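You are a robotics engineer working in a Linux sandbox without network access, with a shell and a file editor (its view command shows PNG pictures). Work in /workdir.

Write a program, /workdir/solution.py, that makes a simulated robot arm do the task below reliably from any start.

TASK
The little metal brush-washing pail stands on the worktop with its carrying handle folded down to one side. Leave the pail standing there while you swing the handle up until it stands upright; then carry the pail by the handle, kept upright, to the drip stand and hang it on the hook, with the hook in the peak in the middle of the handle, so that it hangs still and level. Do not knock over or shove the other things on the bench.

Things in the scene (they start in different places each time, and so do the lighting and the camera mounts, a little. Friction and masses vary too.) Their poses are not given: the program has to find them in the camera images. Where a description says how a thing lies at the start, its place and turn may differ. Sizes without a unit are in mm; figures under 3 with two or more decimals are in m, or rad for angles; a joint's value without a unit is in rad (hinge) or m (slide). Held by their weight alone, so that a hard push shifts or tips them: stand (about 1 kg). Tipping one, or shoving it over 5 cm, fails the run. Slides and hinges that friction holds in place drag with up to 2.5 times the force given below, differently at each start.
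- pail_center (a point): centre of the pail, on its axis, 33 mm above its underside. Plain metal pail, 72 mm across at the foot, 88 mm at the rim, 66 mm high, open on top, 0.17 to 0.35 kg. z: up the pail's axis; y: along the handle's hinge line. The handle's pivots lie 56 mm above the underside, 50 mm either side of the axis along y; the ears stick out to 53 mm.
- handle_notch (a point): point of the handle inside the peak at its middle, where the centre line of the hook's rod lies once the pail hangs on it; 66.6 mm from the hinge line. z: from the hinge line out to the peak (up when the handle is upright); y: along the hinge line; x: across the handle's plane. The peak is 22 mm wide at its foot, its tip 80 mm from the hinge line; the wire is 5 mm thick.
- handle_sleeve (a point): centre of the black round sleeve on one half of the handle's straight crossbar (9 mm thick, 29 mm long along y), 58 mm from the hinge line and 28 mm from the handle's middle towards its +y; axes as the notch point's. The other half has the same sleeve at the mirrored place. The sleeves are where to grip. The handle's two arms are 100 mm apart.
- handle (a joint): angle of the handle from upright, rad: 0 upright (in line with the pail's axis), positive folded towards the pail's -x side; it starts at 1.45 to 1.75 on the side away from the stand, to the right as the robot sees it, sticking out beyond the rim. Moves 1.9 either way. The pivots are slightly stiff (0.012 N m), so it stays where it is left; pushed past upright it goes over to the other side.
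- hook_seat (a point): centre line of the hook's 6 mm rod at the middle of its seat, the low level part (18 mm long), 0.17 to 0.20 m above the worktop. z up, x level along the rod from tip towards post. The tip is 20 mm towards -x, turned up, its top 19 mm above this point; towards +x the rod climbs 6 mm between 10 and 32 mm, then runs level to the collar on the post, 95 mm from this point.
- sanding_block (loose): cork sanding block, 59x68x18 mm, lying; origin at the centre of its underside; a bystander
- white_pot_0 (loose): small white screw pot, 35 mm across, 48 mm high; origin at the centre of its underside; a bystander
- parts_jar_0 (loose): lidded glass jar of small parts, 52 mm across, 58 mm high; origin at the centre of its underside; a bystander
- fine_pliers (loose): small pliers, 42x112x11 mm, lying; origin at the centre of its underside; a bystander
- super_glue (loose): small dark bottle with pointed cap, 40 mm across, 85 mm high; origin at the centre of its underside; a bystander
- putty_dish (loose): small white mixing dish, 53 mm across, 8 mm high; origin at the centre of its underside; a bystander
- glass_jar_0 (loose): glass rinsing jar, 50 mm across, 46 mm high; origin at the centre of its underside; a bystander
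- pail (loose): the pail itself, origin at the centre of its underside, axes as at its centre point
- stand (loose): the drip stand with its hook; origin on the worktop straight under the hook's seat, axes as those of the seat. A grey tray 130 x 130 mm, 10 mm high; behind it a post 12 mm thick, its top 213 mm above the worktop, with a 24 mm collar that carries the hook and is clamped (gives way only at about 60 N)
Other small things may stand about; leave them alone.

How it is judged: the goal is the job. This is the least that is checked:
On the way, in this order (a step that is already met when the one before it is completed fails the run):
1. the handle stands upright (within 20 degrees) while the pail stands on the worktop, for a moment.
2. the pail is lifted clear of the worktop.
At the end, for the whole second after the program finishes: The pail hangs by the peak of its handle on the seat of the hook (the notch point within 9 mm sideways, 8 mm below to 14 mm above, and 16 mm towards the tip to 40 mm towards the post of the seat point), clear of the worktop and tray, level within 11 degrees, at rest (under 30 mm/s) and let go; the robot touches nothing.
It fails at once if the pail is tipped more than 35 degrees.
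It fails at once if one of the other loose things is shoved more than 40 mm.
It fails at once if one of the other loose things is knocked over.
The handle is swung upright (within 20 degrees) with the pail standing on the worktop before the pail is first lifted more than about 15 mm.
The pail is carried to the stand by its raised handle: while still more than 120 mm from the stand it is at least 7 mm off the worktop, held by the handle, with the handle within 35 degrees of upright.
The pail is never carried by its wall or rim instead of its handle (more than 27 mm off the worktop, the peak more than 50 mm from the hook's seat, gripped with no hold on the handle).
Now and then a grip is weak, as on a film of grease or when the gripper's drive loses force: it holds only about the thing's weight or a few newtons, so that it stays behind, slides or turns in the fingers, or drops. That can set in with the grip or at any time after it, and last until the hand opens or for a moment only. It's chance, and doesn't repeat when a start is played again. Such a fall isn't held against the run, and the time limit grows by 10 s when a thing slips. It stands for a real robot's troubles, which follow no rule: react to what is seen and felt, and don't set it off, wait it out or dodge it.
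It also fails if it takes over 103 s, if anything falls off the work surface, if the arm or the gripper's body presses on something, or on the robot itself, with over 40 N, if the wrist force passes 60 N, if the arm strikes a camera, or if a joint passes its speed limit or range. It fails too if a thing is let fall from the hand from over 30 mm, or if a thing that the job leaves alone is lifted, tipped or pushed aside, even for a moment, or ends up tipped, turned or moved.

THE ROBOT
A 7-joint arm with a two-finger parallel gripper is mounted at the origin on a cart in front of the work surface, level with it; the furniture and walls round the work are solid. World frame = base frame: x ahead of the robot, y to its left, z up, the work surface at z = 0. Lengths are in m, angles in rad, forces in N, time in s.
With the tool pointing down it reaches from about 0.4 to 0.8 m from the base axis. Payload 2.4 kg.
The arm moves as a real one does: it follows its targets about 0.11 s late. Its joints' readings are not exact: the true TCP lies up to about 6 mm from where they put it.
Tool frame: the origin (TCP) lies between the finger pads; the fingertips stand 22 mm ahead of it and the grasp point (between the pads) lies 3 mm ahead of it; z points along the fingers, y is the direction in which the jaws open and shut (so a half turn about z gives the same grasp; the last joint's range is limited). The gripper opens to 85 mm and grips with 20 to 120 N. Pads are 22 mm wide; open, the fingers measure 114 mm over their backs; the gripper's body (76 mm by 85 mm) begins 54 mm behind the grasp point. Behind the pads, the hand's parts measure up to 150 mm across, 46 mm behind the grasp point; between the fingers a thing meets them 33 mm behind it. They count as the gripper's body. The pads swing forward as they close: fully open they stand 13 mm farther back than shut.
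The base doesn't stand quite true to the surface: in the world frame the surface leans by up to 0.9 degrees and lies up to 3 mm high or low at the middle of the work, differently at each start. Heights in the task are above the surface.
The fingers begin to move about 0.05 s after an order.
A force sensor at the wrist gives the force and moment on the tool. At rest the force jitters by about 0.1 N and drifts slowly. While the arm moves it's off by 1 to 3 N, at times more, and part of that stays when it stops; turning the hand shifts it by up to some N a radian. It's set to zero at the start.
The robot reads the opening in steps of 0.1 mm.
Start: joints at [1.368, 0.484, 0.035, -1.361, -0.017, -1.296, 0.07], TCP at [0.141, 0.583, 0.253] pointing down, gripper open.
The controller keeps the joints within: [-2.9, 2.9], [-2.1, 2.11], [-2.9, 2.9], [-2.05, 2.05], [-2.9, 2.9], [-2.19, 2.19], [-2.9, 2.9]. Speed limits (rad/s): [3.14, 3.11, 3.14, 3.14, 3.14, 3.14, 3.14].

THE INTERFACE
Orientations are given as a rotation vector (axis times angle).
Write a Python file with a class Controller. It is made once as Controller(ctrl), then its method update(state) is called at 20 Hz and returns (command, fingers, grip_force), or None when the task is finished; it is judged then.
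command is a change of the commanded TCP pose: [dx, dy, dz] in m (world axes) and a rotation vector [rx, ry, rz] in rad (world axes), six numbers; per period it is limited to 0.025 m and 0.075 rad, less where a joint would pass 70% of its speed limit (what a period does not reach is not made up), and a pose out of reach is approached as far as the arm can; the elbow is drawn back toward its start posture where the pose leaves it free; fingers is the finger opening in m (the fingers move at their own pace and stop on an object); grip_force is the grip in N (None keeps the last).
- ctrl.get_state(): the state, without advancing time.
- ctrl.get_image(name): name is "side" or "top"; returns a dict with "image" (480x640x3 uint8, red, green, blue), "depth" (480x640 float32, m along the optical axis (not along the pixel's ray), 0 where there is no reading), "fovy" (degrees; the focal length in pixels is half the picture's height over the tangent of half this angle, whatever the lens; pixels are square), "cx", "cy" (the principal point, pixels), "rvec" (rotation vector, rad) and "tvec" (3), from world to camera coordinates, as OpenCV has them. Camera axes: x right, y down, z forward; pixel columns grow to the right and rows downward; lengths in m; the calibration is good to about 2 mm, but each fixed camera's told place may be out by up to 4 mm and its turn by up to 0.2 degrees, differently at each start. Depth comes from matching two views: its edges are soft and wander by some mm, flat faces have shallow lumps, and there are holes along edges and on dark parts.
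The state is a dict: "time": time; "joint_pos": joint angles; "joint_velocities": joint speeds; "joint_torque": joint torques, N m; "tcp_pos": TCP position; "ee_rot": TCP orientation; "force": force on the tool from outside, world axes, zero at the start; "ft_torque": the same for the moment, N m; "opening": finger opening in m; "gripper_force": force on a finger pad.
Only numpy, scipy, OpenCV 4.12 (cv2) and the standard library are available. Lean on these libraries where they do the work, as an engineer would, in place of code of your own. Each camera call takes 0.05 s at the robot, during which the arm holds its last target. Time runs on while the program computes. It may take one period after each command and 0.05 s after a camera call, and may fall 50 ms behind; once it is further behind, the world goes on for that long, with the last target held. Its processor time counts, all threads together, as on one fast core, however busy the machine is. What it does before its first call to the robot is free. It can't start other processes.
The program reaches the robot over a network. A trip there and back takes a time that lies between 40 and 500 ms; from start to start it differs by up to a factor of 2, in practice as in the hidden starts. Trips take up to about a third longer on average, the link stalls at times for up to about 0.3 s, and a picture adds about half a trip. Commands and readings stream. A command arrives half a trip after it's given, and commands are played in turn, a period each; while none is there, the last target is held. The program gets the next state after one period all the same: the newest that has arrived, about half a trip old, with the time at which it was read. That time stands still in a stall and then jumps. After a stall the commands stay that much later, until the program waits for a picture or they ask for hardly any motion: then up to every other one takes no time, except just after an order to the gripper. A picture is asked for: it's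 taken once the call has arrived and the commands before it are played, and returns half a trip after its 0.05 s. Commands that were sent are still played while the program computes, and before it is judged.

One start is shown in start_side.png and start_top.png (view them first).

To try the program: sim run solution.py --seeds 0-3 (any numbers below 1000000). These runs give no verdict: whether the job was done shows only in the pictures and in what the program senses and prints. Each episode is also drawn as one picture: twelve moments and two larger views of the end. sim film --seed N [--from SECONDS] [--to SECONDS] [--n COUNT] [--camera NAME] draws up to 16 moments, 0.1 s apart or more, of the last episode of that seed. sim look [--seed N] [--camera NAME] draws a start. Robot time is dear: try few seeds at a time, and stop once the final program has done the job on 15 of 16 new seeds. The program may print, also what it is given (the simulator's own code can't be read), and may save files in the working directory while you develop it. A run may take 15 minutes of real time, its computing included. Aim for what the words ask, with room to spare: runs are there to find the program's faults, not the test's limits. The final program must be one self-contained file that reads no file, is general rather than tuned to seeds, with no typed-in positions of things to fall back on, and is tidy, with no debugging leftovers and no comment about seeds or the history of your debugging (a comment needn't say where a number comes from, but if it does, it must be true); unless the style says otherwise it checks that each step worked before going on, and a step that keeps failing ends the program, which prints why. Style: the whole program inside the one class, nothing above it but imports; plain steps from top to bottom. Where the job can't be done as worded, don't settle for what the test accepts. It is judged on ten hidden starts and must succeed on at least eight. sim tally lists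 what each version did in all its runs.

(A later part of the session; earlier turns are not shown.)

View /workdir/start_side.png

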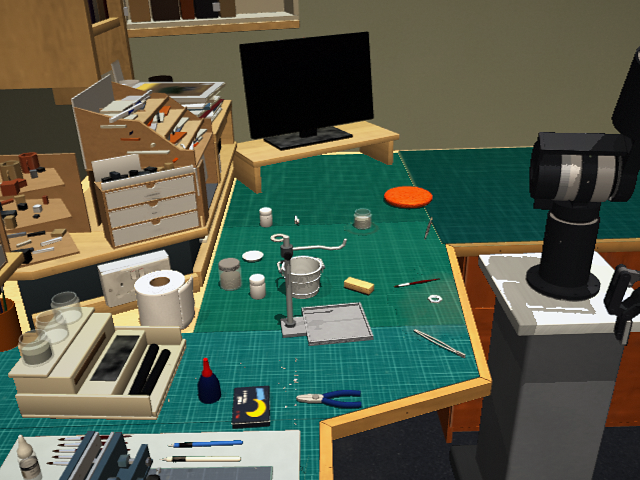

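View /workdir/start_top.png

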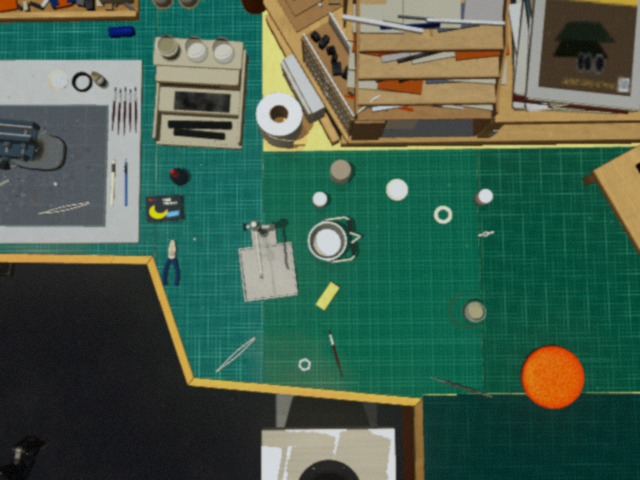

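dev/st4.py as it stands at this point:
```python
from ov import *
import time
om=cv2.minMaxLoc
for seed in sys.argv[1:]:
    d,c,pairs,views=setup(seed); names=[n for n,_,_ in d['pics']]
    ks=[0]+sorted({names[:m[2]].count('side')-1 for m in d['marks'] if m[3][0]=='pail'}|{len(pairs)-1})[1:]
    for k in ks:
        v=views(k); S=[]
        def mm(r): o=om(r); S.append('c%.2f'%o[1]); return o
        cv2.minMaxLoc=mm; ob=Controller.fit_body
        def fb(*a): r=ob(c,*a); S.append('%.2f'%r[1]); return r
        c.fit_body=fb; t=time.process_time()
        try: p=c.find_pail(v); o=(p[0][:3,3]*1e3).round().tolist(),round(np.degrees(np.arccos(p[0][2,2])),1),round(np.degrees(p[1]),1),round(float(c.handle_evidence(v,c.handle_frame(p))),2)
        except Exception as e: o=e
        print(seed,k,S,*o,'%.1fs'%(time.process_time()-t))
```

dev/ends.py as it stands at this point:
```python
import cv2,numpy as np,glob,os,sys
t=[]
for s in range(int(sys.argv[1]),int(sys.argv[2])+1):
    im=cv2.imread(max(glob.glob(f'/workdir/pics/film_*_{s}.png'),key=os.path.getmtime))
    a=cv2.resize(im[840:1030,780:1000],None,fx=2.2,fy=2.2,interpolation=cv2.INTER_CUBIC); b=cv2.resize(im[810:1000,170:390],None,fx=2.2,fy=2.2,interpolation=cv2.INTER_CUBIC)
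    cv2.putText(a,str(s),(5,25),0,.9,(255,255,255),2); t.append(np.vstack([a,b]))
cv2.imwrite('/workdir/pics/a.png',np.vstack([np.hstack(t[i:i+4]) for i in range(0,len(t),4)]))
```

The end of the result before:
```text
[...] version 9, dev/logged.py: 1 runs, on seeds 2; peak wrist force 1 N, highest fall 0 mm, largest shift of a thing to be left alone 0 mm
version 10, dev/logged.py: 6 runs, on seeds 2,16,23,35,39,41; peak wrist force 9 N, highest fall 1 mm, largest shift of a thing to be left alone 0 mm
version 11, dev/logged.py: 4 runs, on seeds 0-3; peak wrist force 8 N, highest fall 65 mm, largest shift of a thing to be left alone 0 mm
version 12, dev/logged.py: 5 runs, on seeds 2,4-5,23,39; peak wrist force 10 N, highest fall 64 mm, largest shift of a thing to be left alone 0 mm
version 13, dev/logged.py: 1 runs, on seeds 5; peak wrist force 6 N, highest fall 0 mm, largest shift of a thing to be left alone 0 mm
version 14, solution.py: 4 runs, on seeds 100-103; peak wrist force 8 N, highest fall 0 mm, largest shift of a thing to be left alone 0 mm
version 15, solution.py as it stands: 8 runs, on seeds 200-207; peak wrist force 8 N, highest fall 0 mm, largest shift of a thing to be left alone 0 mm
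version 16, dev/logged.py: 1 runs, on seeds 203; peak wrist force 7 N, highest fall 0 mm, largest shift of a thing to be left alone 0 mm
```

```bash
cd /workdir && sed -n 296,505p solution.py
```

```text
            yield from self.move_fingers(0.012, seconds=0.7)
            yield from self.move_fingers(0.028, seconds=0.3)
            yield from self.wait(1.5, until=lambda: self.state["opening"] > 0.025)
        y = self.target[1, 3]
        yield from self.move([self.target @ self.frame((0, 0, -0.045))], speed=0.10, settle=False)
        aside = self.slanted_hand((0.49, max(y - 0.14, -0.36), self.TRAVEL_HEIGHT + 0.02))
        yield from self.move([self.raised(self.target), aside], speed=0.35)

    def confirm_hanging(self, body):
        """Watches the pail until it is seen to hang level and still under the seat."""
        for _ in range(4):
            yield from self.wait(0.25)
            before, body = body, self.find_body(self.look())
            if norm((body - before)[:3, 3]) < 0.002 and self.hangs_level(body):
                print(f"The pail hangs still, {np.degrees(np.arccos(body[2, 2])):.1f} degrees off level.")
                return
        raise self.Failed("the pail is on the hook, but it hangs askew or keeps swinging")

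    # ------------------------------------------------------------------ checks

    def check_hold(self):
        if self.holding and not 0.005 < self.state["opening"] < 0.012:
            raise self.Slipped("the sleeve is not between the fingers")

    def has_shifted(self, held, seen):
        change = inv(held) @ seen
        turn = Rotation.from_matrix(change[:3, :3]).magnitude()
        sleeve = change @ (0, -self.GRIP_OFFSET, self.BAR, 1)
        return turn > np.radians(7) or self.BAR - sleeve[2] > 0.008

    def is_on_hook(self, body):
        return self.height(body[:3, 3]) > 0.03

    def hangs_level(self, body):
        x, y, z, _ = inv(self.seat) @ body @ (0, 0, self.HINGE + self.NOTCH, 1)
        level = body[2, 2] > np.cos(np.radians(8))
        return level and -0.015 < x < 0.032 and abs(y) < 0.007 and -0.007 < z < 0.009

    def room(self, hands, openings):
        """Least distance from the hand, taken as boxes, to clutter and stand; -1 if out of reach."""
        wrists = self.place(np.array(hands), np.array([[0, 0, -self.WRIST]]))[:, 0]
        stretch = norm(wrists - self.SHOULDER, axis=1)
        if stretch.min() < self.STRETCH[0] or stretch.max() > self.STRETCH[1]:
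            return -1.0
        obstacles = np.vstack([self.clutter, self.stand_points])
        obstacles = obstacles[norm(obstacles - hands[0][:3, 3], axis=1) < 0.40]
        on_the_way = [(self.frame((0, 0, up)) @ hands[0], openings[0]) for up in (0.04, 0.08)]
        room = 1.0
        for hand, opening in [*on_the_way, *zip(hands, openings)]:
            points = self.place(inv(hand), obstacles)
            points[:, :2] = np.abs(points[:, :2])
            tip, half = self.fingertip(opening), opening / 2
            for corner in ((0.011, half + 0.015, tip), (0.018, half + 0.033, tip - 0.043),
                           (0.020, 0.072, tip - 0.075), (0.038, 0.043, -0.051), (0.09, 0.09, -0.22)):
                room = norm(np.maximum(points - corner, 0), axis=1).min(initial=room)
        return room

    def roomiest(self, plans, where, enough=0.015):
        """Of (room, plan) pairs, the first plan with enough room, or else the one with most."""
        best = (0.001, None)
        for room, plan in plans:
            if room > enough:
                return plan
            if room > best[0]:
                best = (room, plan)
        if best[1] is None:
            raise self.Failed(f"there is no room or reach for the hand {where}")
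        return best[1]

    # ------------------------------------------------------------------ finding things

    def find_fingertips(self, view):
        """Pixels by which the shut fingertips lie off their expected place; None if they are unclear."""
        # The outline of the slanted tips: the upper finger's back adds to it, the lower corner is rounded.
        tips = self.box((-0.0115, -0.010, 0.0), (0.0115, 0.004, 0.0225))
        outline = self.project(view, self.outline(view, self.place(self.hand_pose(), tips)))
        shifts = np.mgrid[-8:8:0.25, -8:8:0.25].reshape(2, -1).T
        scores = self.contrast(view, outline + shifts[:, None], self.HUE_EDGE).mean(-1)
        rough = shifts[np.argmax(scores)]
        if scores.max() < 0.9 or scores[norm(shifts - rough, axis=1) > 3].max() > 0.92 * scores.max():
            return None
        fine, _ = self.best_fit(
            lambda q: self.contrast(view, outline + rough + q[:, None], self.EDGE).mean(-1), [1.2, 1.2])
        return rough + fine

    def find_surface(self, views):
        """Fits a plane to the green mat in each depth picture and averages the two."""
        planes = []
        for view in views.values():
            points = self.cloud(view)
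            mat = points[self.in_work_area(points) & (abs(points[..., 2]) < 0.025) & (view["plain"] < -25)]
            if len(mat) < 1000:
                raise self.Failed("the worktop is not in view")
            planes.append(np.linalg.lstsq(np.c_[mat[:, :2], np.ones(len(mat))], mat[:, 2], rcond=None)[0])
        slope_x, slope_y, level = np.mean(planes, axis=0)
        return self.frame((0, 0, level), (slope_y, -slope_x, 0))

    def find_hook(self, views):
        """Finds the tray as the widest patch that is not mat, then fits tray, post and hook."""
        top, side = views["top"], views["side"]
        points = self.cloud(top)
        width = cv2.distanceTransform(np.uint8(cv2.medianBlur(top["plain"], 5) > -22), cv2.DIST_L2, 5)
        middle = points.reshape(-1, 3)[np.argmax(width * self.in_work_area(points, below=0.03))]
        guess = self.on_surface(middle)

        square = self.outline(top, self.box((-0.066, -0.066, 0.005), (0.066, 0.066, 0.005)), guess)
        step, _ = self.best_fit(
            lambda q: self.evidence(top, guess @ self.nudge(q), square, self.EDGE) / len(square),
            [0.015, 0.015, 0, 0, 0, np.pi / 4])
        tall = points[points[..., 2] > 0.12]
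        turns = [guess @ self.nudge(step) @ self.frame(turn=(0, 0, k * np.pi / 2)) for k in range(4)]
        guess = max(turns, key=lambda pose: np.sum(
            norm(self.place(inv(pose), tall)[:, :2] - (0.095, 0), axis=1) < 0.02))

        tray = self.box((-0.066, -0.066, 0), (0.066, 0.066, 0.010))
        post = np.vstack([self.ring(0.0063, 0.025), self.ring(0.0063, 0.213)]) + (0.095, 0, 0)
        edges = [(view, self.outline(view, part, guess))
                 for view, part in ((top, tray), (side, tray), (side, post))]
        step, score = self.best_fit(
            lambda q: sum(self.evidence(view, guess @ self.nudge(q), edge, self.EDGE) / len(edge)
                          for view, edge in edges) / len(edges),
            [0.005, 0.005, 0.016, 0, 0, 0.03])
        stand = guess @ self.nudge(step)
        self.surface = stand  # more exact in height than the depth pictures

        hook = self.curve([(-0.020, 0, 0.016), (-0.018, 0, 0.007), (-0.009, 0, 0), (0.010, 0, 0),
                           (0.032, 0, 0.006), (0.080, 0, 0.006)])
        seats = stand @ self.frame(np.outer(np.arange(0.163, 0.207, 0.00025), (0, 0, 1)))
        scores = self.evidence(side, seats, hook, self.WIRE) / len(hook)
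        if score < 0.8 or scores.max() < 0.8:
            raise self.Failed("the stand and its hook were not found")
        seat = seats[np.argmax(scores)] @ self.frame((0, 0, -0.002))  # the rod is brightest along its top
        pole = self.place(stand, self.curve([(0.095, 0, 0), (0.095, 0, 0.213)]))
        self.stand_points = np.vstack([self.place(seat, hook + (0, y, 0.003)) for y in (-0.003, 0.003)]
                                      + [pole + offset for offset in self.ring(0.012, 0)[::8]])
        return seat

    def find_pail(self, views):
        """Fits the pail's body, then the heading and angle of its handle."""
        body = self.find_body(views)
        yaw, angle = np.mgrid[-np.pi / 2:np.pi / 2:0.06, -1.9:1.9:0.08].reshape(2, -1)
        turned = body @ self.frame(turn=np.outer(yaw, (0, 0, 1)))
        best = np.argmax(self.handle_evidence(views, self.handle_frame((turned, angle))))
        body, angle = turned[best], angle[best]
        step, score = self.best_fit(
            lambda q: self.handle_evidence(views, self.handle_frame((body @ self.nudge(q), angle + q[:, 6]))),
            [0, 0, 0, 0, 0, 0.08, 0.12])
        if score < 0.5 and not self.is_on_hook(body):
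            raise self.Failed("the pail's handle was not found")
        return body @ self.nudge(step), angle + step[6]

    def find_body(self, views):
        for body, score in self.body_candidates(views):
            if score > 0.9:
                return body
        raise self.Failed("the pail was not found standing or hanging upright")

    def body_candidates(self, views):
        """Yields fits of the body: at the rings that the depth shows at rim height, then on the hook."""
        top = views["top"]
        heights = self.height(self.cloud(top))
        near_arm = cv2.dilate(top["hidden"], np.ones((15, 15))) > 0
        rim_high = np.float32(((heights > 0.025) & (heights < 0.095) | (top["depth"] == 0)) & ~near_arm)
        radius = 0.0433 * top["focal"] / (inv(top["camera"])[2, 3] - 0.065)
        distance = np.hypot(*np.mgrid[-25:26, -25:26])
        ring, hollow = abs(distance - radius) < 1.2, distance < 0.65 * radius
        rims = self.cloud(top, at_height=0.065)
        response = cv2.filter2D(rim_high, -1, ring / ring.sum() - 0.7 * hollow / hollow.sum())
        response *= self.in_work_area(rims)
        for _ in range(3):
            _, strength, _, (column, row) = cv2.minMaxLoc(response)
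            if strength < 0.45:
                break
            cv2.circle(response, (column, row), 8, 0, -1)
            guess = self.on_surface(rims[row, column])
            fit = self.fit_body(views, guess, [0.010, 0.010, 0.010, 0, 0, 0])
            if fit[1] < 1.3 or norm((guess - self.seat)[:2, 3]) < 0.12:  # it may stand on the tray's edge
                fit = self.fit_body(views, guess, [0.014, 0.014, 0.014, 0.25, 0.25, 0])
            yield fit
        hanging = self.seat @ self.frame((0, 0, -self.HINGE - self.NOTCH))
        yield self.fit_body(views, hanging, [0.012, 0.008, 0.008, 0.12, 0.15, 0])
        yield self.fit_body(views, hanging, [0.030, 0.015, 0.020, 0.45, 0.30, 0])

    def find_held_handle(self, held):
        """Measures the handle's frame in the hand; None if the pail is not seen there."""
        views = self.look()
        hand = self.hand_pose()
        grip_point = (0, -self.GRIP_OFFSET, self.BAR)
        pivot = hand @ held @ self.frame(grip_point)
        to_handle = inv(self.frame(grip_point))
        to_body = to_handle @ self.body_in_handle
        body_evidence = self.body_model(views, pivot @ to_body)

        def fit(spans):
            return self.best_fit(
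                lambda q: (body_evidence(pivot @ self.nudge(q) @ to_body)
                           + 0.4 * self.handle_evidence(views, pivot @ self.nudge(q) @ to_handle)), spans)

        # A good grip does not turn, so a turn is only believed if it explains the pictures clearly better.
        step, score = fit([0.009, 0.011, 0.009, 0, 0, 0])
        turned, turned_score = fit([0.009, 0.011, 0.020, 0.45, 0.06, 0])
        if turned_score > score + 0.15:
            step, score = turned, turned_score
        return inv(hand) @ pivot @ self.nudge(step) @ to_handle if score > 0.7 else None

    def fit_body(self, views, guess, spans):
        pivot = self.frame((0, 0, 0.050))
        evidence = self.body_model(views, guess)
        step, score = self.best_fit(lambda q: evidence(guess @ pivot @ self.nudge(q) @ inv(pivot)), spans)
        return guess @ pivot @ self.nudge(step) @ inv(pivot), score
```

```bash
cd /workdir && python3 - <<'E'
s=open('solution.py').read()
old='''                fit = self.fit_body(views, guess, [0.014, 0.014, 0.014, 0.25, 0.25, 0])
            yield fit
'''
new='''                tilted = self.fit_body(views, guess, [0.014, 0.014, 0.014, 0.25, 0.25, 0])
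                if tilted[1] > fit[1] + 0.15:  # a tilt is only believed if it fits clearly better
                    fit = tilted
            yield fit
'''
assert old in s
open('solution.py','w').write(s.replace(old,new))
E
cd dev && python3 st4.py 203 0 1 2 3 4 5 16 23 35 39 41
```

```text
203 0 ['c0.90', '1.32'] [676.0, -3.0, 5.0] 0.5 90.1 1.47 0.4s
203 2 ['c0.96', '1.29', '1.32'] [676.0, -2.0, 5.0] 0.5 59.7 1.49 0.7s
203 3 ['c0.71', '1.26', '1.30'] [675.0, -5.0, 5.0] 0.5 5.7 1.24 0.8s
203 4 ['c0.64', '1.27', '1.32'] [675.0, -5.0, 5.0] 0.5 5.5 1.28 0.9s
203 5 ['c0.64', '1.27', '1.31'] [675.0, -5.0, 5.0] 0.5 5.4 1.29 0.7s
203 7 ['c0.43', '1.32'] [600.0, 209.0, 75.0] 1.1 3.9 1.08 0.5s
203 10 ['c0.42', '1.35'] [598.0, 209.0, 75.0] 2.3 4.4 1.06 0.6s
0 0 ['c0.98', '1.89'] [542.0, -21.0, 4.0] 0.5 91.6 1.72 0.3s
0 2 ['c1.00', '1.86'] [542.0, -19.0, 4.0] 0.5 61.9 1.88 0.4s
0 3 ['c0.76', '1.88'] [541.0, -21.0, 4.0] 0.5 0.5 1.79 0.4s
0 5 ['c0.74', '1.80'] [621.0, 20.0, 4.0] 0.5 -3.9 1.14 0.4s
0 7 ['c0.40', '1.37'] [664.0, 144.0, 77.0] 1.8 -2.6 1.16 0.5s
0 8 ['c0.32', '1.37'] [663.0, 144.0, 77.0] 1.4 -2.4 1.14 0.5s
1 0 ['c0.94', '1.63'] [639.0, -44.0, 2.0] 0.7 -91.1 1.66 0.4s
1 2 ['c0.88', '1.59'] [639.0, -43.0, 2.0] 0.7 -59.4 1.9 0.4s
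1 3 ['c0.79', '1.73'] [637.0, -47.0, 2.0] 0.7 -0.4 1.58 0.4s
1 4 ['c0.77', '1.78'] [571.0, 48.0, 3.0] 0.7 -6.7 1.49 0.4s
1 5 ['c0.74', '1.83'] [570.0, 48.0, 2.0] 0.7 1.3 1.6 0.4s
1 7 ['c0.36', '1.31'] [594.0, 231.0, 48.0] 2.8 3.6 1.26 0.6s
1 8 ['c0.46', '0.10', '0.24', 'c0.34', '1.31'] [594.0, 231.0, 48.0] 2.5 3.5 1.26 1.6s
2 0 ['c0.99', '1.85'] [499.0, -108.0, -0.0] 0.8 87.0 2.08 0.3s
2 2 ['c0.99', '1.86'] [499.0, -107.0, 0.0] 0.8 66.6 1.62 0.3s
2 3 ['c0.76', '1.87'] [495.0, -109.0, -0.0] 0.8 -4.3 1.0 0.4s
2 5 ['c0.60', '1.43', '1.43'] [465.0, 86.0, 6.0] 0.8 8.1 1.28 1.0s
2 6 ['c0.69', '1.44', '1.44'] [466.0, 87.0, 6.0] 0.8 2.1 1.22 1.0s
2 8 ['c0.37', '1.44'] [478.0, 79.0, 66.0] 3.2 5.1 1.26 0.8s
2 9 ['c0.31', '1.44'] [478.0, 79.0, 66.0] 3.3 5.1 1.26 0.5s
3 0 ['c0.87', '1.67'] [611.0, -212.0, 0.0] 0.9 96.2 1.54 0.5s
3 2 ['c0.85', '1.54'] [611.0, -211.0, 0.0] 0.9 58.6 1.91 0.5s
3 3 ['c0.61', '1.68'] [607.0, -213.0, -0.0] 0.9 -0.7 1.42 0.5s
3 5 ['c0.77', '0.87', '1.25'] [529.0, 253.0, 4.0] 7.2 -4.5 1.21 0.7s
3 7 ['c0.37', '1.18'] [504.0, 156.0, 48.0] 2.3 -1.9 1.07 0.5s
3 8 ['c0.42', '1.18'] [504.0, 156.0, 48.0] 2.4 -1.8 1.07 0.5s
4 0 ['c0.89', '1.80'] [526.0, 24.0, 6.0] 0.5 100.0 1.76 0.5s
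4 2 ['c0.94', '1.65'] [526.0, 25.0, 6.0] 0.5 59.6 1.93 0.4s
4 3 ['c0.73', '1.81'] [524.0, 23.0, 6.0] 0.5 0.6 1.59 0.3s
4 6 ['c0.40', '1.32'] [546.0, 214.0, 66.0] 2.3 2.4 1.12 0.5s
4 7 ['c0.40', '1.33'] [546.0, 214.0, 66.0] 2.3 2.1 1.12 0.5s
5 0 ['c0.95', '1.88'] [588.0, -61.0, -0.0] 0.7 83.8 2.36 0.4s
5 2 ['c0.93', '1.89'] [588.0, -60.0, 0.0] 0.7 62.2 1.99 0.3s
5 3 ['c0.71', '1.94'] [586.0, -61.0, 0.0] 0.7 0.6 1.5 0.3s
5 5 ['c0.30', '0.49', '1.13'] [602.0, 114.0, 92.0] 25.7 5.5 0.77 1.6s
16 0 ['c0.90', '1.75'] [537.0, -201.0, 7.0] 0.5 84.2 2.26 0.4s
16 2 ['c0.98', '1.68'] [537.0, -200.0, 7.0] 0.5 60.0 1.86 0.3s
16 3 ['c0.68', '1.86'] [534.0, -202.0, 8.0] 0.5 -1.1 1.44 0.4s
16 5 ['c0.29', '1.37'] [638.0, 129.0, 75.0] 0.5 -0.5 1.06 0.5s
16 6 ['c0.30', '1.43'] [639.0, 128.0, 75.0] 0.9 -1.6 1.02 0.5s
23 0 ['c0.86', '1.54'] [650.0, -21.0, 5.0] 0.5 96.5 1.53 0.4s
23 2 ['c0.93', '1.40'] [650.0, -20.0, 5.0] 0.5 60.6 1.89 0.3s
23 3 ['c0.68', '1.52'] [650.0, -23.0, 5.0] 0.5 0.0 1.53 0.4s
23 5 ['c0.34', '1.28'] [551.0, 111.0, 63.0] 0.8 1.1 1.2 0.8s
23 6 ['c0.34', '1.27'] [551.0, 111.0, 64.0] 0.9 1.2 1.21 0.7s
35 0 ['c0.99', '1.87'] [450.0, -63.0, 3.0] 0.4 -98.3 1.42 0.4s
35 2 ['c1.00', '1.77'] [450.0, -62.0, 3.0] 0.4 -59.6 1.85 0.4s
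35 3 ['c0.77', '1.82'] [447.0, -66.0, 3.0] 0.4 1.0 1.63 0.4s
35 5 ['c0.30', '1.45'] [616.0, 46.0, 75.0] 1.8 2.9 0.77 0.5s
35 6 ['c0.34', '1.45'] [616.0, 46.0, 75.0] 2.1 2.9 0.8 0.5s
39 0 ['c0.90', '1.85'] [662.0, -187.0, 2.0] 0.8 99.9 1.8 0.4s
39 2 ['c0.91', '1.79'] [662.0, -187.0, 2.0] 0.8 60.8 1.87 0.3s
39 3 ['c0.69', '1.89'] [661.0, -187.0, 2.0] 0.8 0.7 1.42 0.3s
39 4 ['c0.67', '1.89'] [661.0, -187.0, 2.0] 0.8 0.8 1.45 0.4s
39 6 ['c0.39', '1.28'] [623.0, 132.0, 70.0] 0.9 1.2 1.14 0.5s
39 7 ['c0.38', '1.29'] [623.0, 133.0, 70.0] 0.8 1.2 1.14 0.5s
41 0 ['c0.88', '1.60'] [611.0, 28.0, 5.0] 0.8 -87.8 1.8 0.5s
41 2 ['c0.97', '1.54'] [610.0, 29.0, 5.0] 0.8 -59.3 1.79 0.5s
41 3 ['c0.67', '1.69'] [609.0, 25.0, 5.0] 0.8 -0.2 1.52 0.5s
41 5 ['c0.37', '1.30'] [678.0, 211.0, 67.0] 0.9 -0.6 1.08 0.5s
41 6 ['c0.40', '1.30'] [678.0, 211.0, 67.0] 0.9 -0.6 1.08 0.5s
```

```bash
cd /workdir && sim run solution.py --seeds 203 && sim run solution.py --seeds 300-303
```

```text
seed 203: ran (51.71 s, 1.48 s of it while the program computed)
  peaks (forces smoothed over 0.04 s; joint_speed as a share of its limit): {'wrist_N': 6.91, 'joint_speed': 0.56}
  printed:
    The pail hangs still, 0.8 degrees off level.
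    Done.
seed 203 drawn, picture: /workdir/pics/film_50_203.png
1 run
seed 300: ran (49.17 s, 1.54 s of it while the program computed)
  peaks (forces smoothed over 0.04 s; joint_speed as a share of its limit): {'wrist_N': 5.9, 'joint_speed': 0.43}
  printed:
    The pail hangs still, 0.7 degrees off level.
    Done.
seed 301: ran (51.08 s, 1.57 s of it while the program computed)
  peaks (forces smoothed over 0.04 s; joint_speed as a share of its limit): {'wrist_N': 2.99, 'joint_speed': 0.59}
  printed:
    The pail hangs still, 0.7 degrees off level.
    Done.
seed 302: ran (48.51 s, 1.71 s of it while the program computed)
  peaks (forces smoothed over 0.04 s; joint_speed as a share of its limit): {'wrist_N': 7.76, 'joint_speed': 0.57}
  printed:
    The pail hangs still, 0.5 degrees off level.
    Done.
seed 303: ran (46.28 s, 1.3 s of it while the program computed)
  peaks (forces smoothed over 0.04 s; joint_speed as a share of its limit): {'wrist_N': 6.86, 'joint_speed': 0.57}
  printed:
    The pail hangs still, 0.4 degrees off level.
    Done.
seed 300 drawn, picture: /workdir/pics/film_54_300.png
seed 301 drawn, picture: /workdir/pics/film_54_301.png
seed 302 drawn, picture: /workdir/pics/film_54_302.png
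seed 303 drawn, picture: /workdir/pics/film_54_303.png
4 run
```

```bash
cd /workdir && sim run solution.py --seeds 304-307 && python3 dev/ends.py 300 307
```

View /workdir/pics/a.png

```text
seed 304: ran (52.64 s, 1.63 s of it while the program computed)
  peaks (forces smoothed over 0.04 s; joint_speed as a share of its limit): {'wrist_N': 4.18, 'joint_speed': 0.59}
  printed:
    The pail hangs still, 0.5 degrees off level.
    Done.
seed 305: ran (53.22 s, 1.49 s of it while the program computed)
  peaks (forces smoothed over 0.04 s; joint_speed as a share of its limit): {'wrist_N': 6.37, 'joint_speed': 0.54}
  printed:
    The pail hangs still, 1.3 degrees off level.
    Done.
seed 306: ran (50.43 s, 1.68 s of it while the program computed)
  peaks (forces smoothed over 0.04 s; joint_speed as a share of its limit): {'wrist_N': 6.4, 'joint_speed': 0.52}
  printed:
    The pail hangs still, 0.4 degrees off level.
    Done.
seed 307: ran (50.54 s, 1.57 s of it while the program computed)
  peaks (forces smoothed over 0.04 s; joint_speed as a share of its limit): {'wrist_N': 5.78, 'joint_speed': 0.6}
  printed:
    The pail hangs still, 1.8 degrees off level.
    Done.
seed 304 drawn, picture: /workdir/pics/film_58_304.png
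seed 305 drawn, picture: /workdir/pics/film_58_305.png
seed 306 drawn, picture: /workdir/pics/film_58_306.png
seed 307 drawn, picture: /workdir/pics/film_58_307.png
4 run
```

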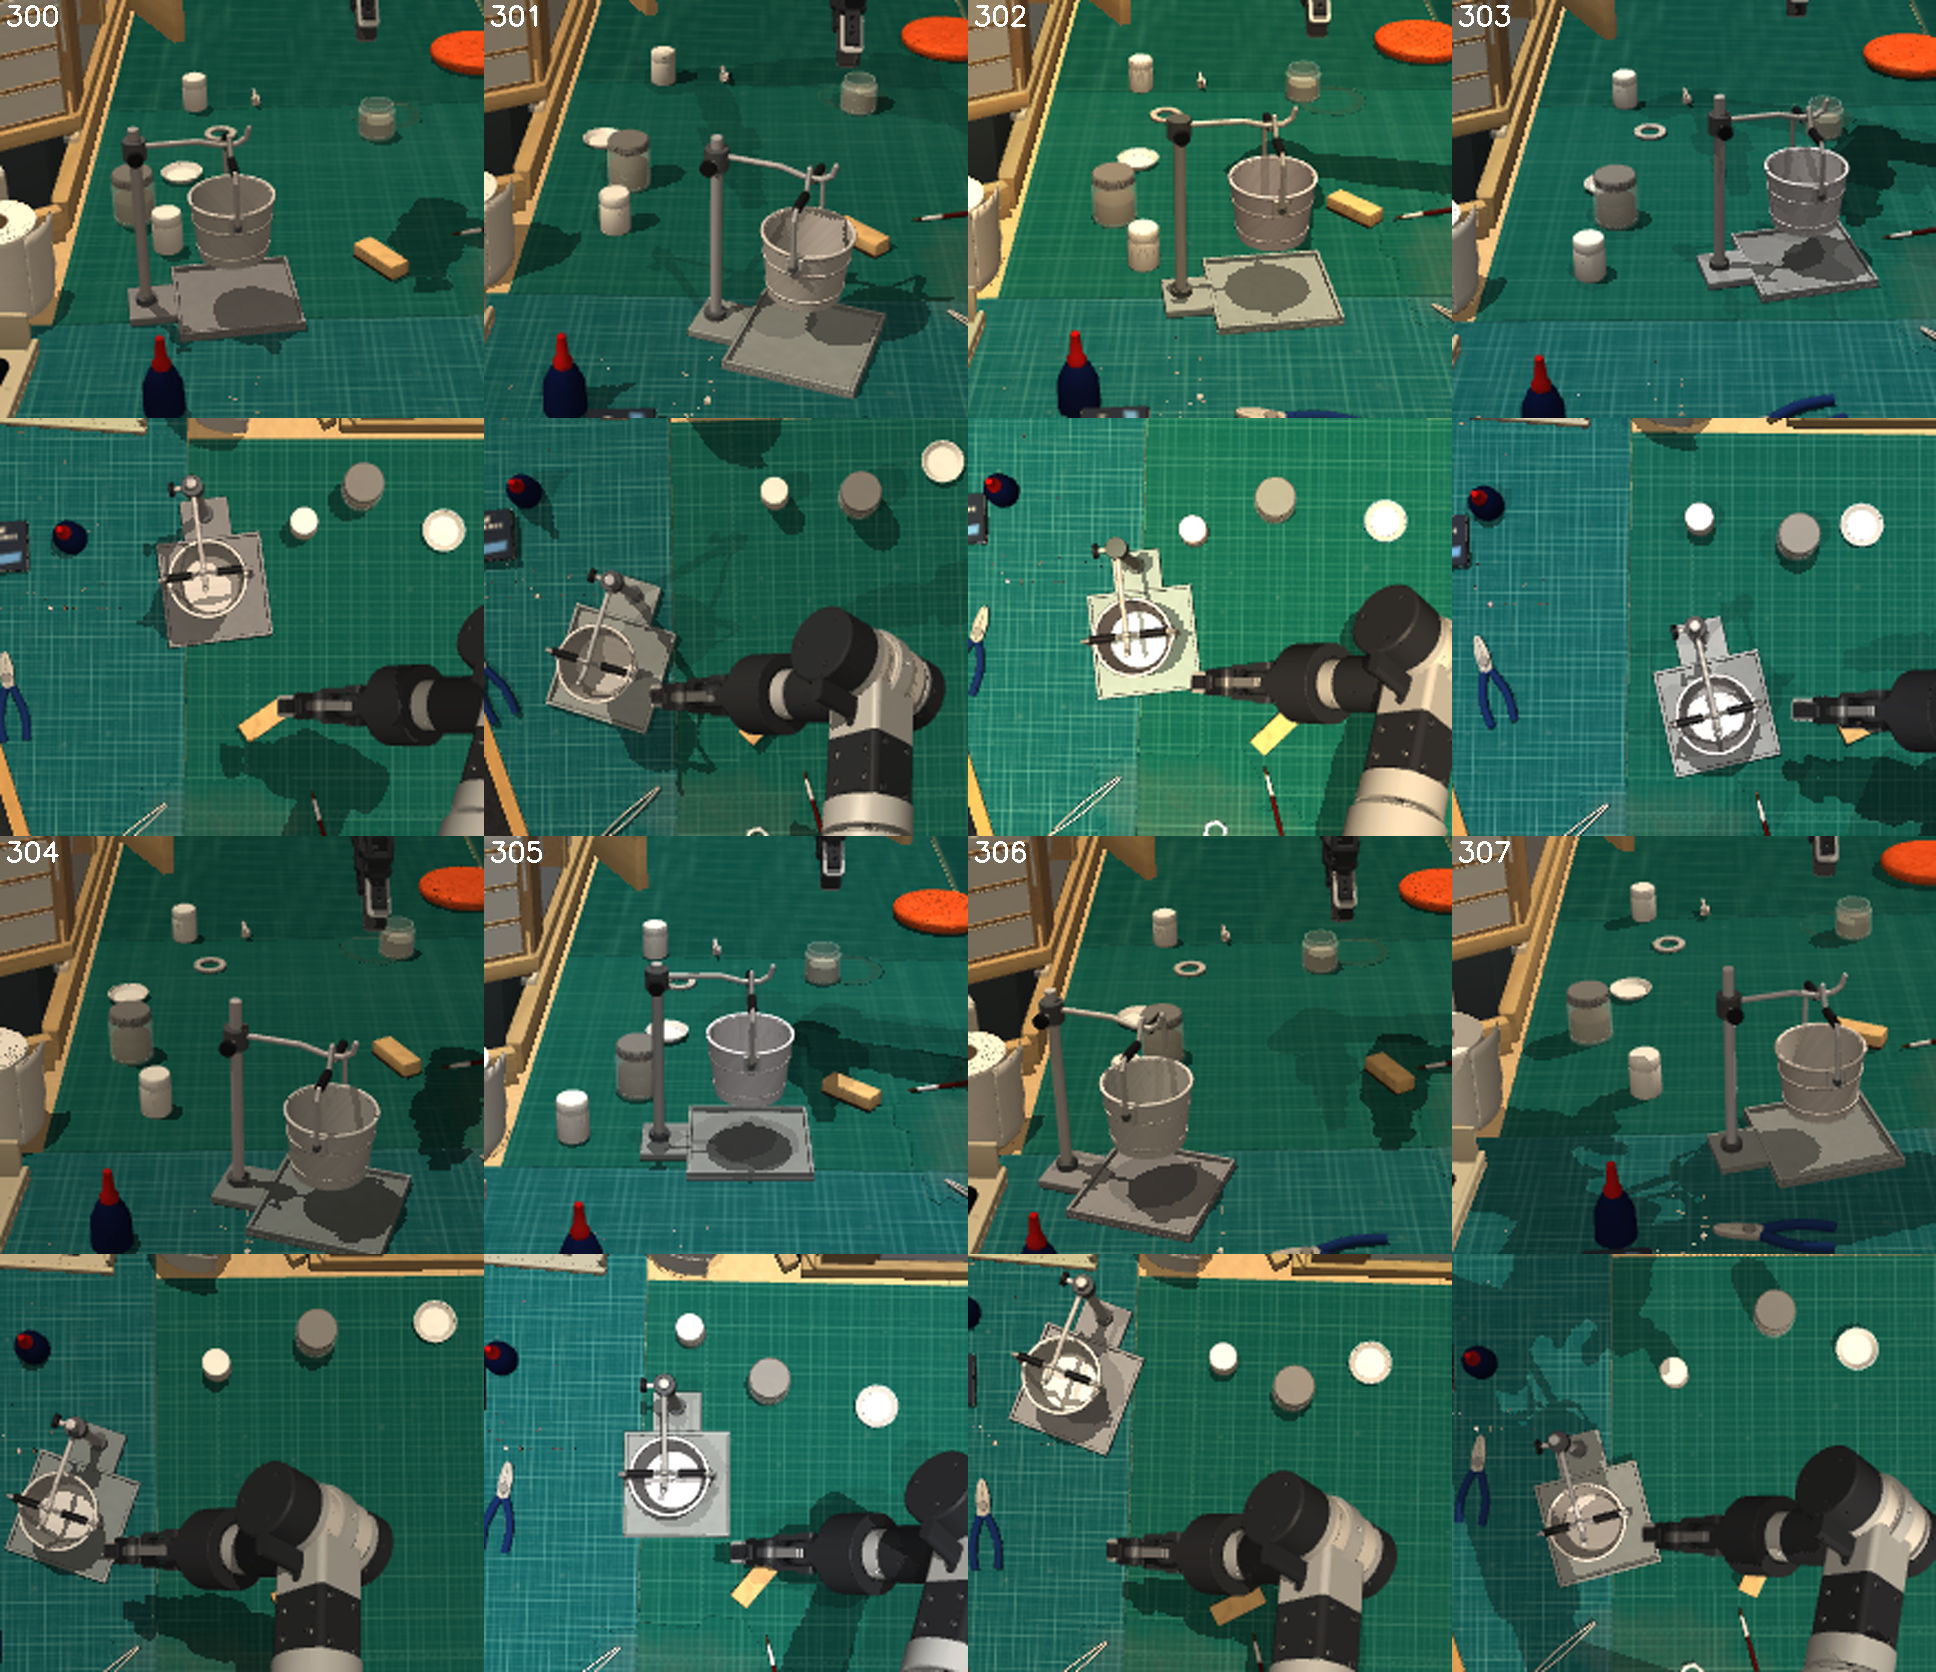

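```bash
cd /workdir && sim run solution.py --seeds 308-311
```

```text
seed 308: ran (45.36 s, 1.36 s of it while the program computed)
  peaks (forces smoothed over 0.04 s; joint_speed as a share of its limit): {'wrist_N': 5.9, 'joint_speed': 0.54}
  printed:
    The pail hangs still, 0.4 degrees off level.
    Done.
seed 309: ran (49.24 s, 1.44 s of it while the program computed)
  peaks (forces smoothed over 0.04 s; joint_speed as a share of its limit): {'wrist_N': 7.38, 'joint_speed': 0.54}
  printed:
    The pail hangs still, 2.0 degrees off level.
    Done.
seed 310: ran (49.0 s, 1.47 s of it while the program computed)
  peaks (forces smoothed over 0.04 s; joint_speed as a share of its limit): {'wrist_N': 6.37, 'joint_speed': 0.52}
  printed:
    The pail hangs still, 0.6 degrees off level.
    Done.
seed 311: ran (46.94 s, 1.65 s of it while the program computed)
  peaks (forces smoothed over 0.04 s; joint_speed as a share of its limit): {'wrist_N': 8.05, 'joint_speed': 0.57}
  printed:
    The pail hangs still, 0.2 degrees off level.
    Done.
seed 308 drawn, picture: /workdir/pics/film_62_308.png
seed 309 drawn, picture: /workdir/pics/film_62_309.png
seed 310 drawn, picture: /workdir/pics/film_62_310.png
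seed 311 drawn, picture: /workdir/pics/film_62_311.png
4 run
```

```bash
cd /workdir && sim run solution.py --seeds 312-315 && python3 dev/ends.py 308 315; sim tally | tail -4
```

View /workdir/pics/a.png

```text
seed 312: ran (48.24 s, 1.46 s of it while the program computed)
  peaks (forces smoothed over 0.04 s; joint_speed as a share of its limit): {'wrist_N': 7.7, 'joint_speed': 0.55}
  printed:
    The pail hangs still, 1.4 degrees off level.
    Done.
seed 313: ran (49.16 s, 1.52 s of it while the program computed)
  peaks (forces smoothed over 0.04 s; joint_speed as a share of its limit): {'wrist_N': 7.27, 'joint_speed': 0.54}
  printed:
    The pail hangs still, 0.7 degrees off level.
    Done.
seed 314: ran (47.78 s, 1.53 s of it while the program computed)
  peaks (forces smoothed over 0.04 s; joint_speed as a share of its limit): {'wrist_N': 8.84, 'joint_speed': 0.52}
  printed:
    The pail hangs still, 4.0 degrees off level.
    Done.
seed 315: ran (47.97 s, 1.62 s of it while the program computed)
  peaks (forces smoothed over 0.04 s; joint_speed as a share of its limit): {'wrist_N': 9.61, 'joint_speed': 0.61}
  printed:
    The pail hangs still, 1.2 degrees off level.
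    Done.
seed 312 drawn, picture: /workdir/pics/film_66_312.png
seed 313 drawn, picture: /workdir/pics/film_66_313.png
seed 314 drawn, picture: /workdir/pics/film_66_314.png
seed 315 drawn, picture: /workdir/pics/film_66_315.png
4 run
version 14, solution.py: 4 runs, on seeds 100-103; peak wrist force 8 N, highest fall 0 mm, largest shift of a thing to be left alone 0 mm
version 15, solution.py: 8 runs, on seeds 200-207; peak wrist force 8 N, highest fall 0 mm, largest shift of a thing to be left alone 0 mm
version 16, dev/logged.py: 1 runs, on seeds 203; peak wrist force 7 N, highest fall 0 mm, largest shift of a thing to be left alone 0 mm
version 17, solution.py as it stands: 17 runs, on seeds 203,300-315; peak wrist force 10 N, highest fall 1 mm, largest shift of a thing to be left alone 0 mm
```

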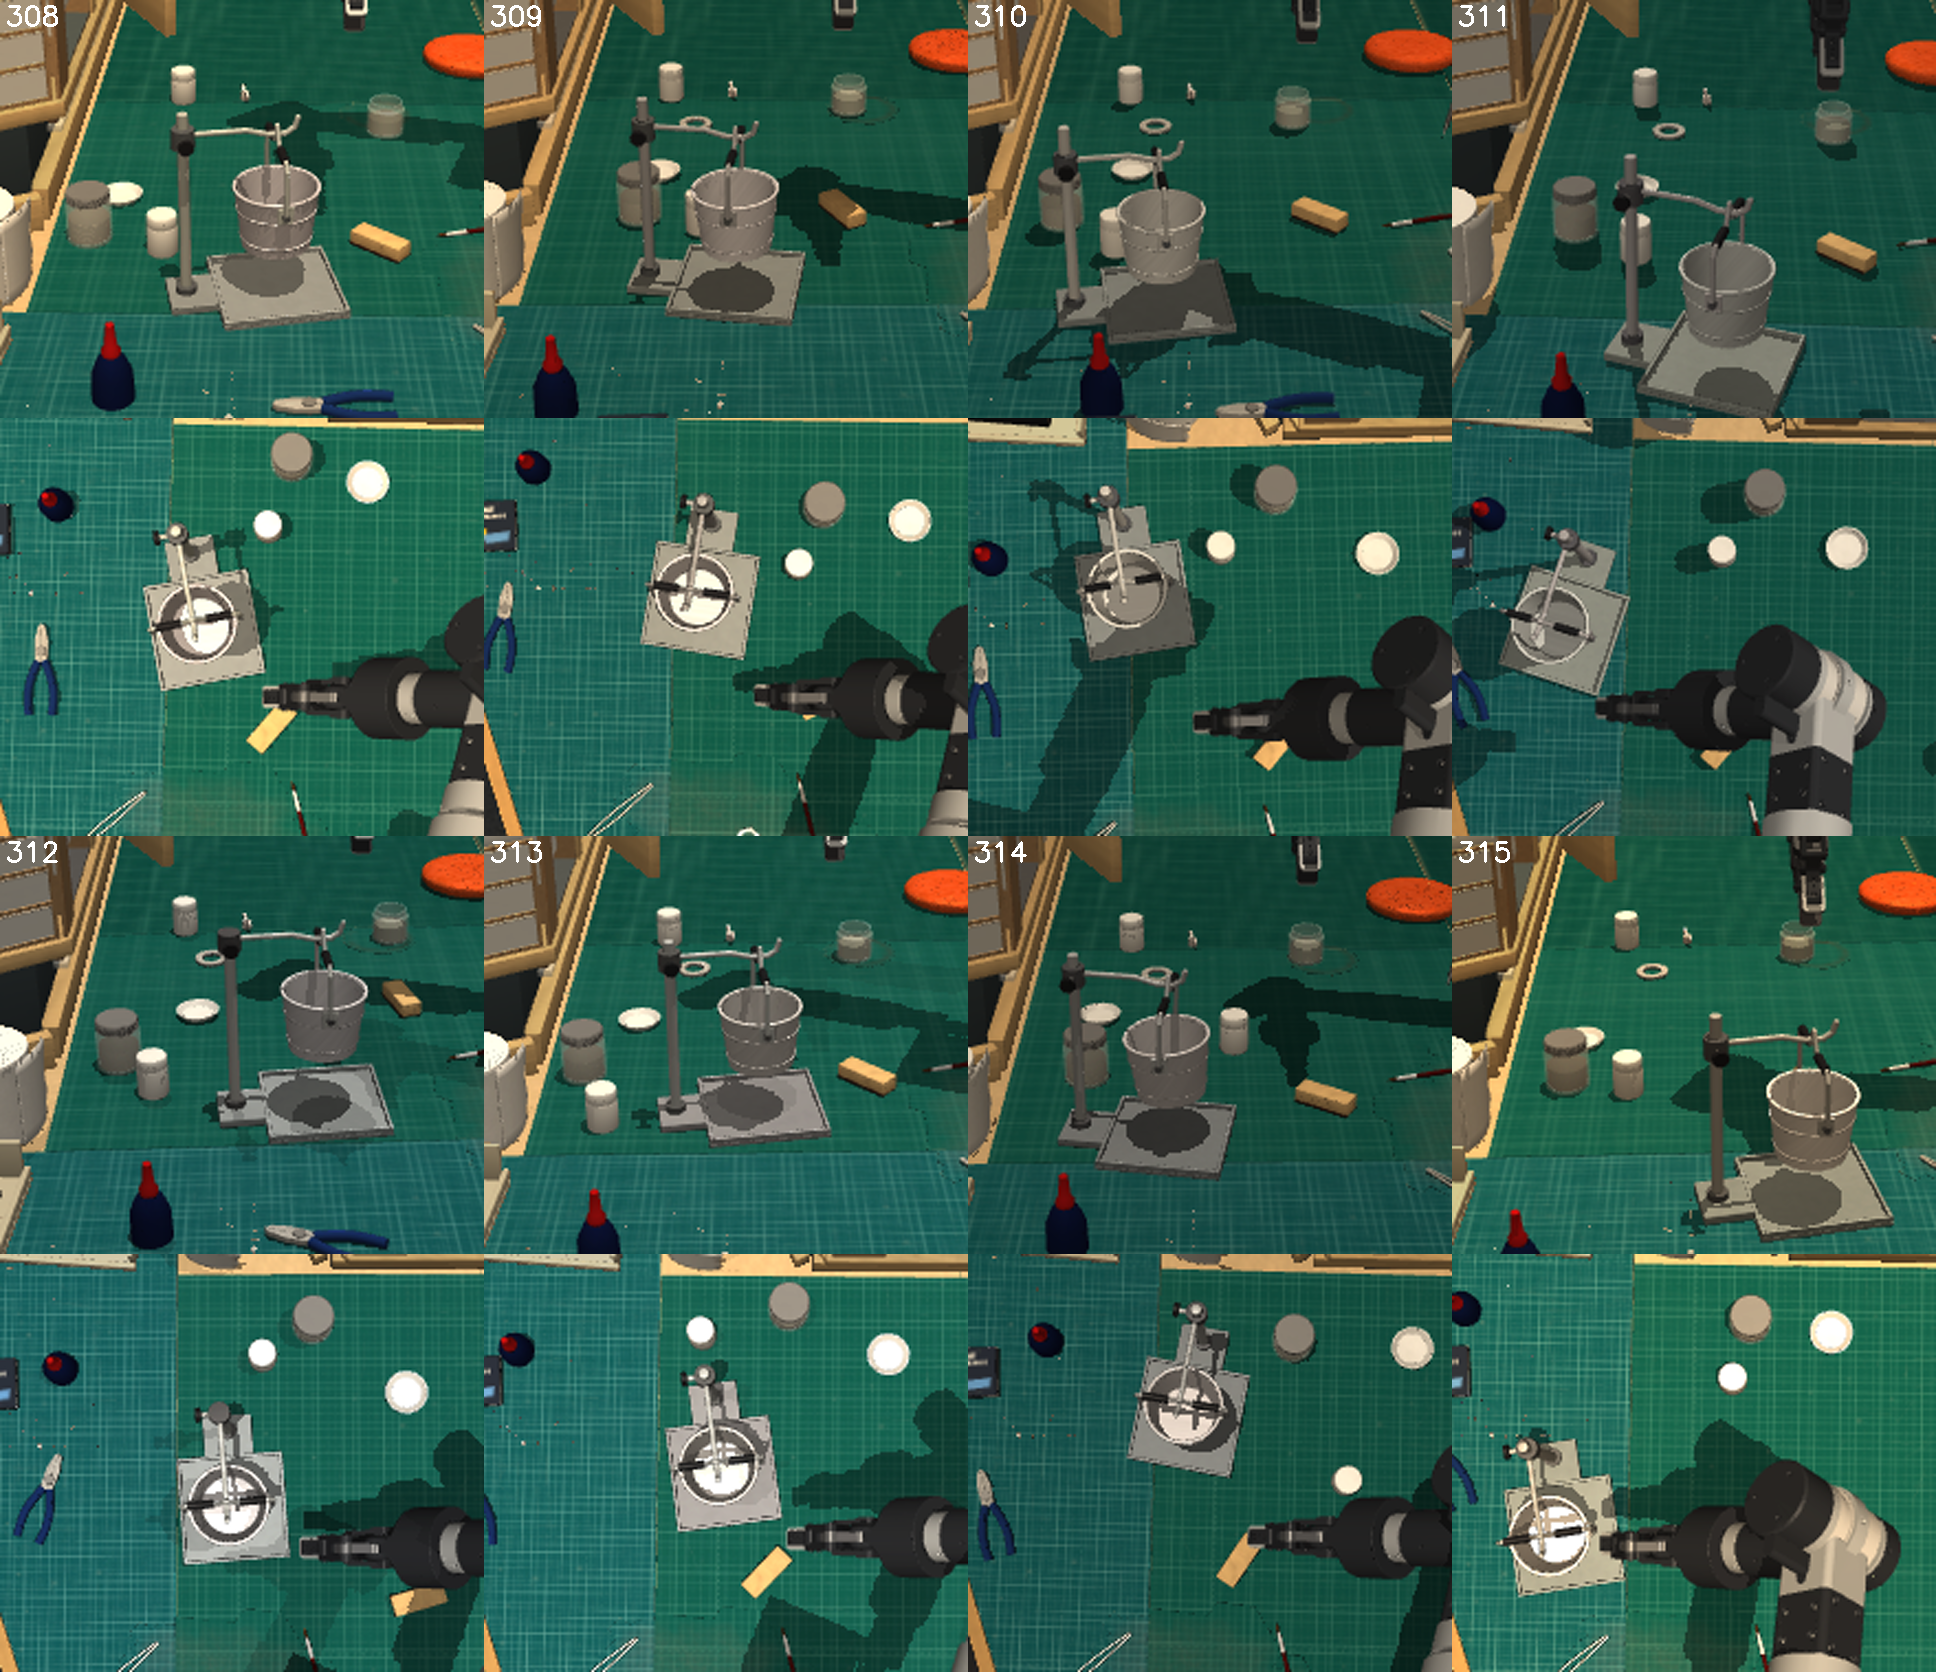

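```bash
cd /workdir && python3 - <<'E'
import ast,re
s=open('solution.py').read(); t=ast.parse(s)
print([type(n).__name__ for n in t.body])
c=t.body[-1]
for f in c.body:
    if isinstance(f,ast.FunctionDef) and f.name not in('__init__','update') and len(re.findall(r'\b'+f.name+r'\b',s))<2: print('unused',f.name)
E
grep -nE "open\(|pickle|print\(|seed|TODO|debug" solution.py; sim tally | tail -1
```

```text
['Import', 'Import', 'ImportFrom', 'ImportFrom', 'ImportFrom', 'ImportFrom', 'ImportFrom', 'ClassDef']
71:            print("Done.")
73:            print(f"Stopped: {reason}.")
99:                print(f"Trying again: {reason}.")
310:                print(f"The pail hangs still, {np.degrees(np.arccos(body[2, 2])):.1f} degrees off level.")
614:            popsize=20, maxiter=70, tol=0.002, polish=False, vectorized=True, updating="deferred", seed=0)
version 17, solution.py as it stands: 17 runs, on seeds 203,300-315; peak wrist force 10 N, highest fall 1 mm, largest shift of a thing to be left alone 0 mm
```

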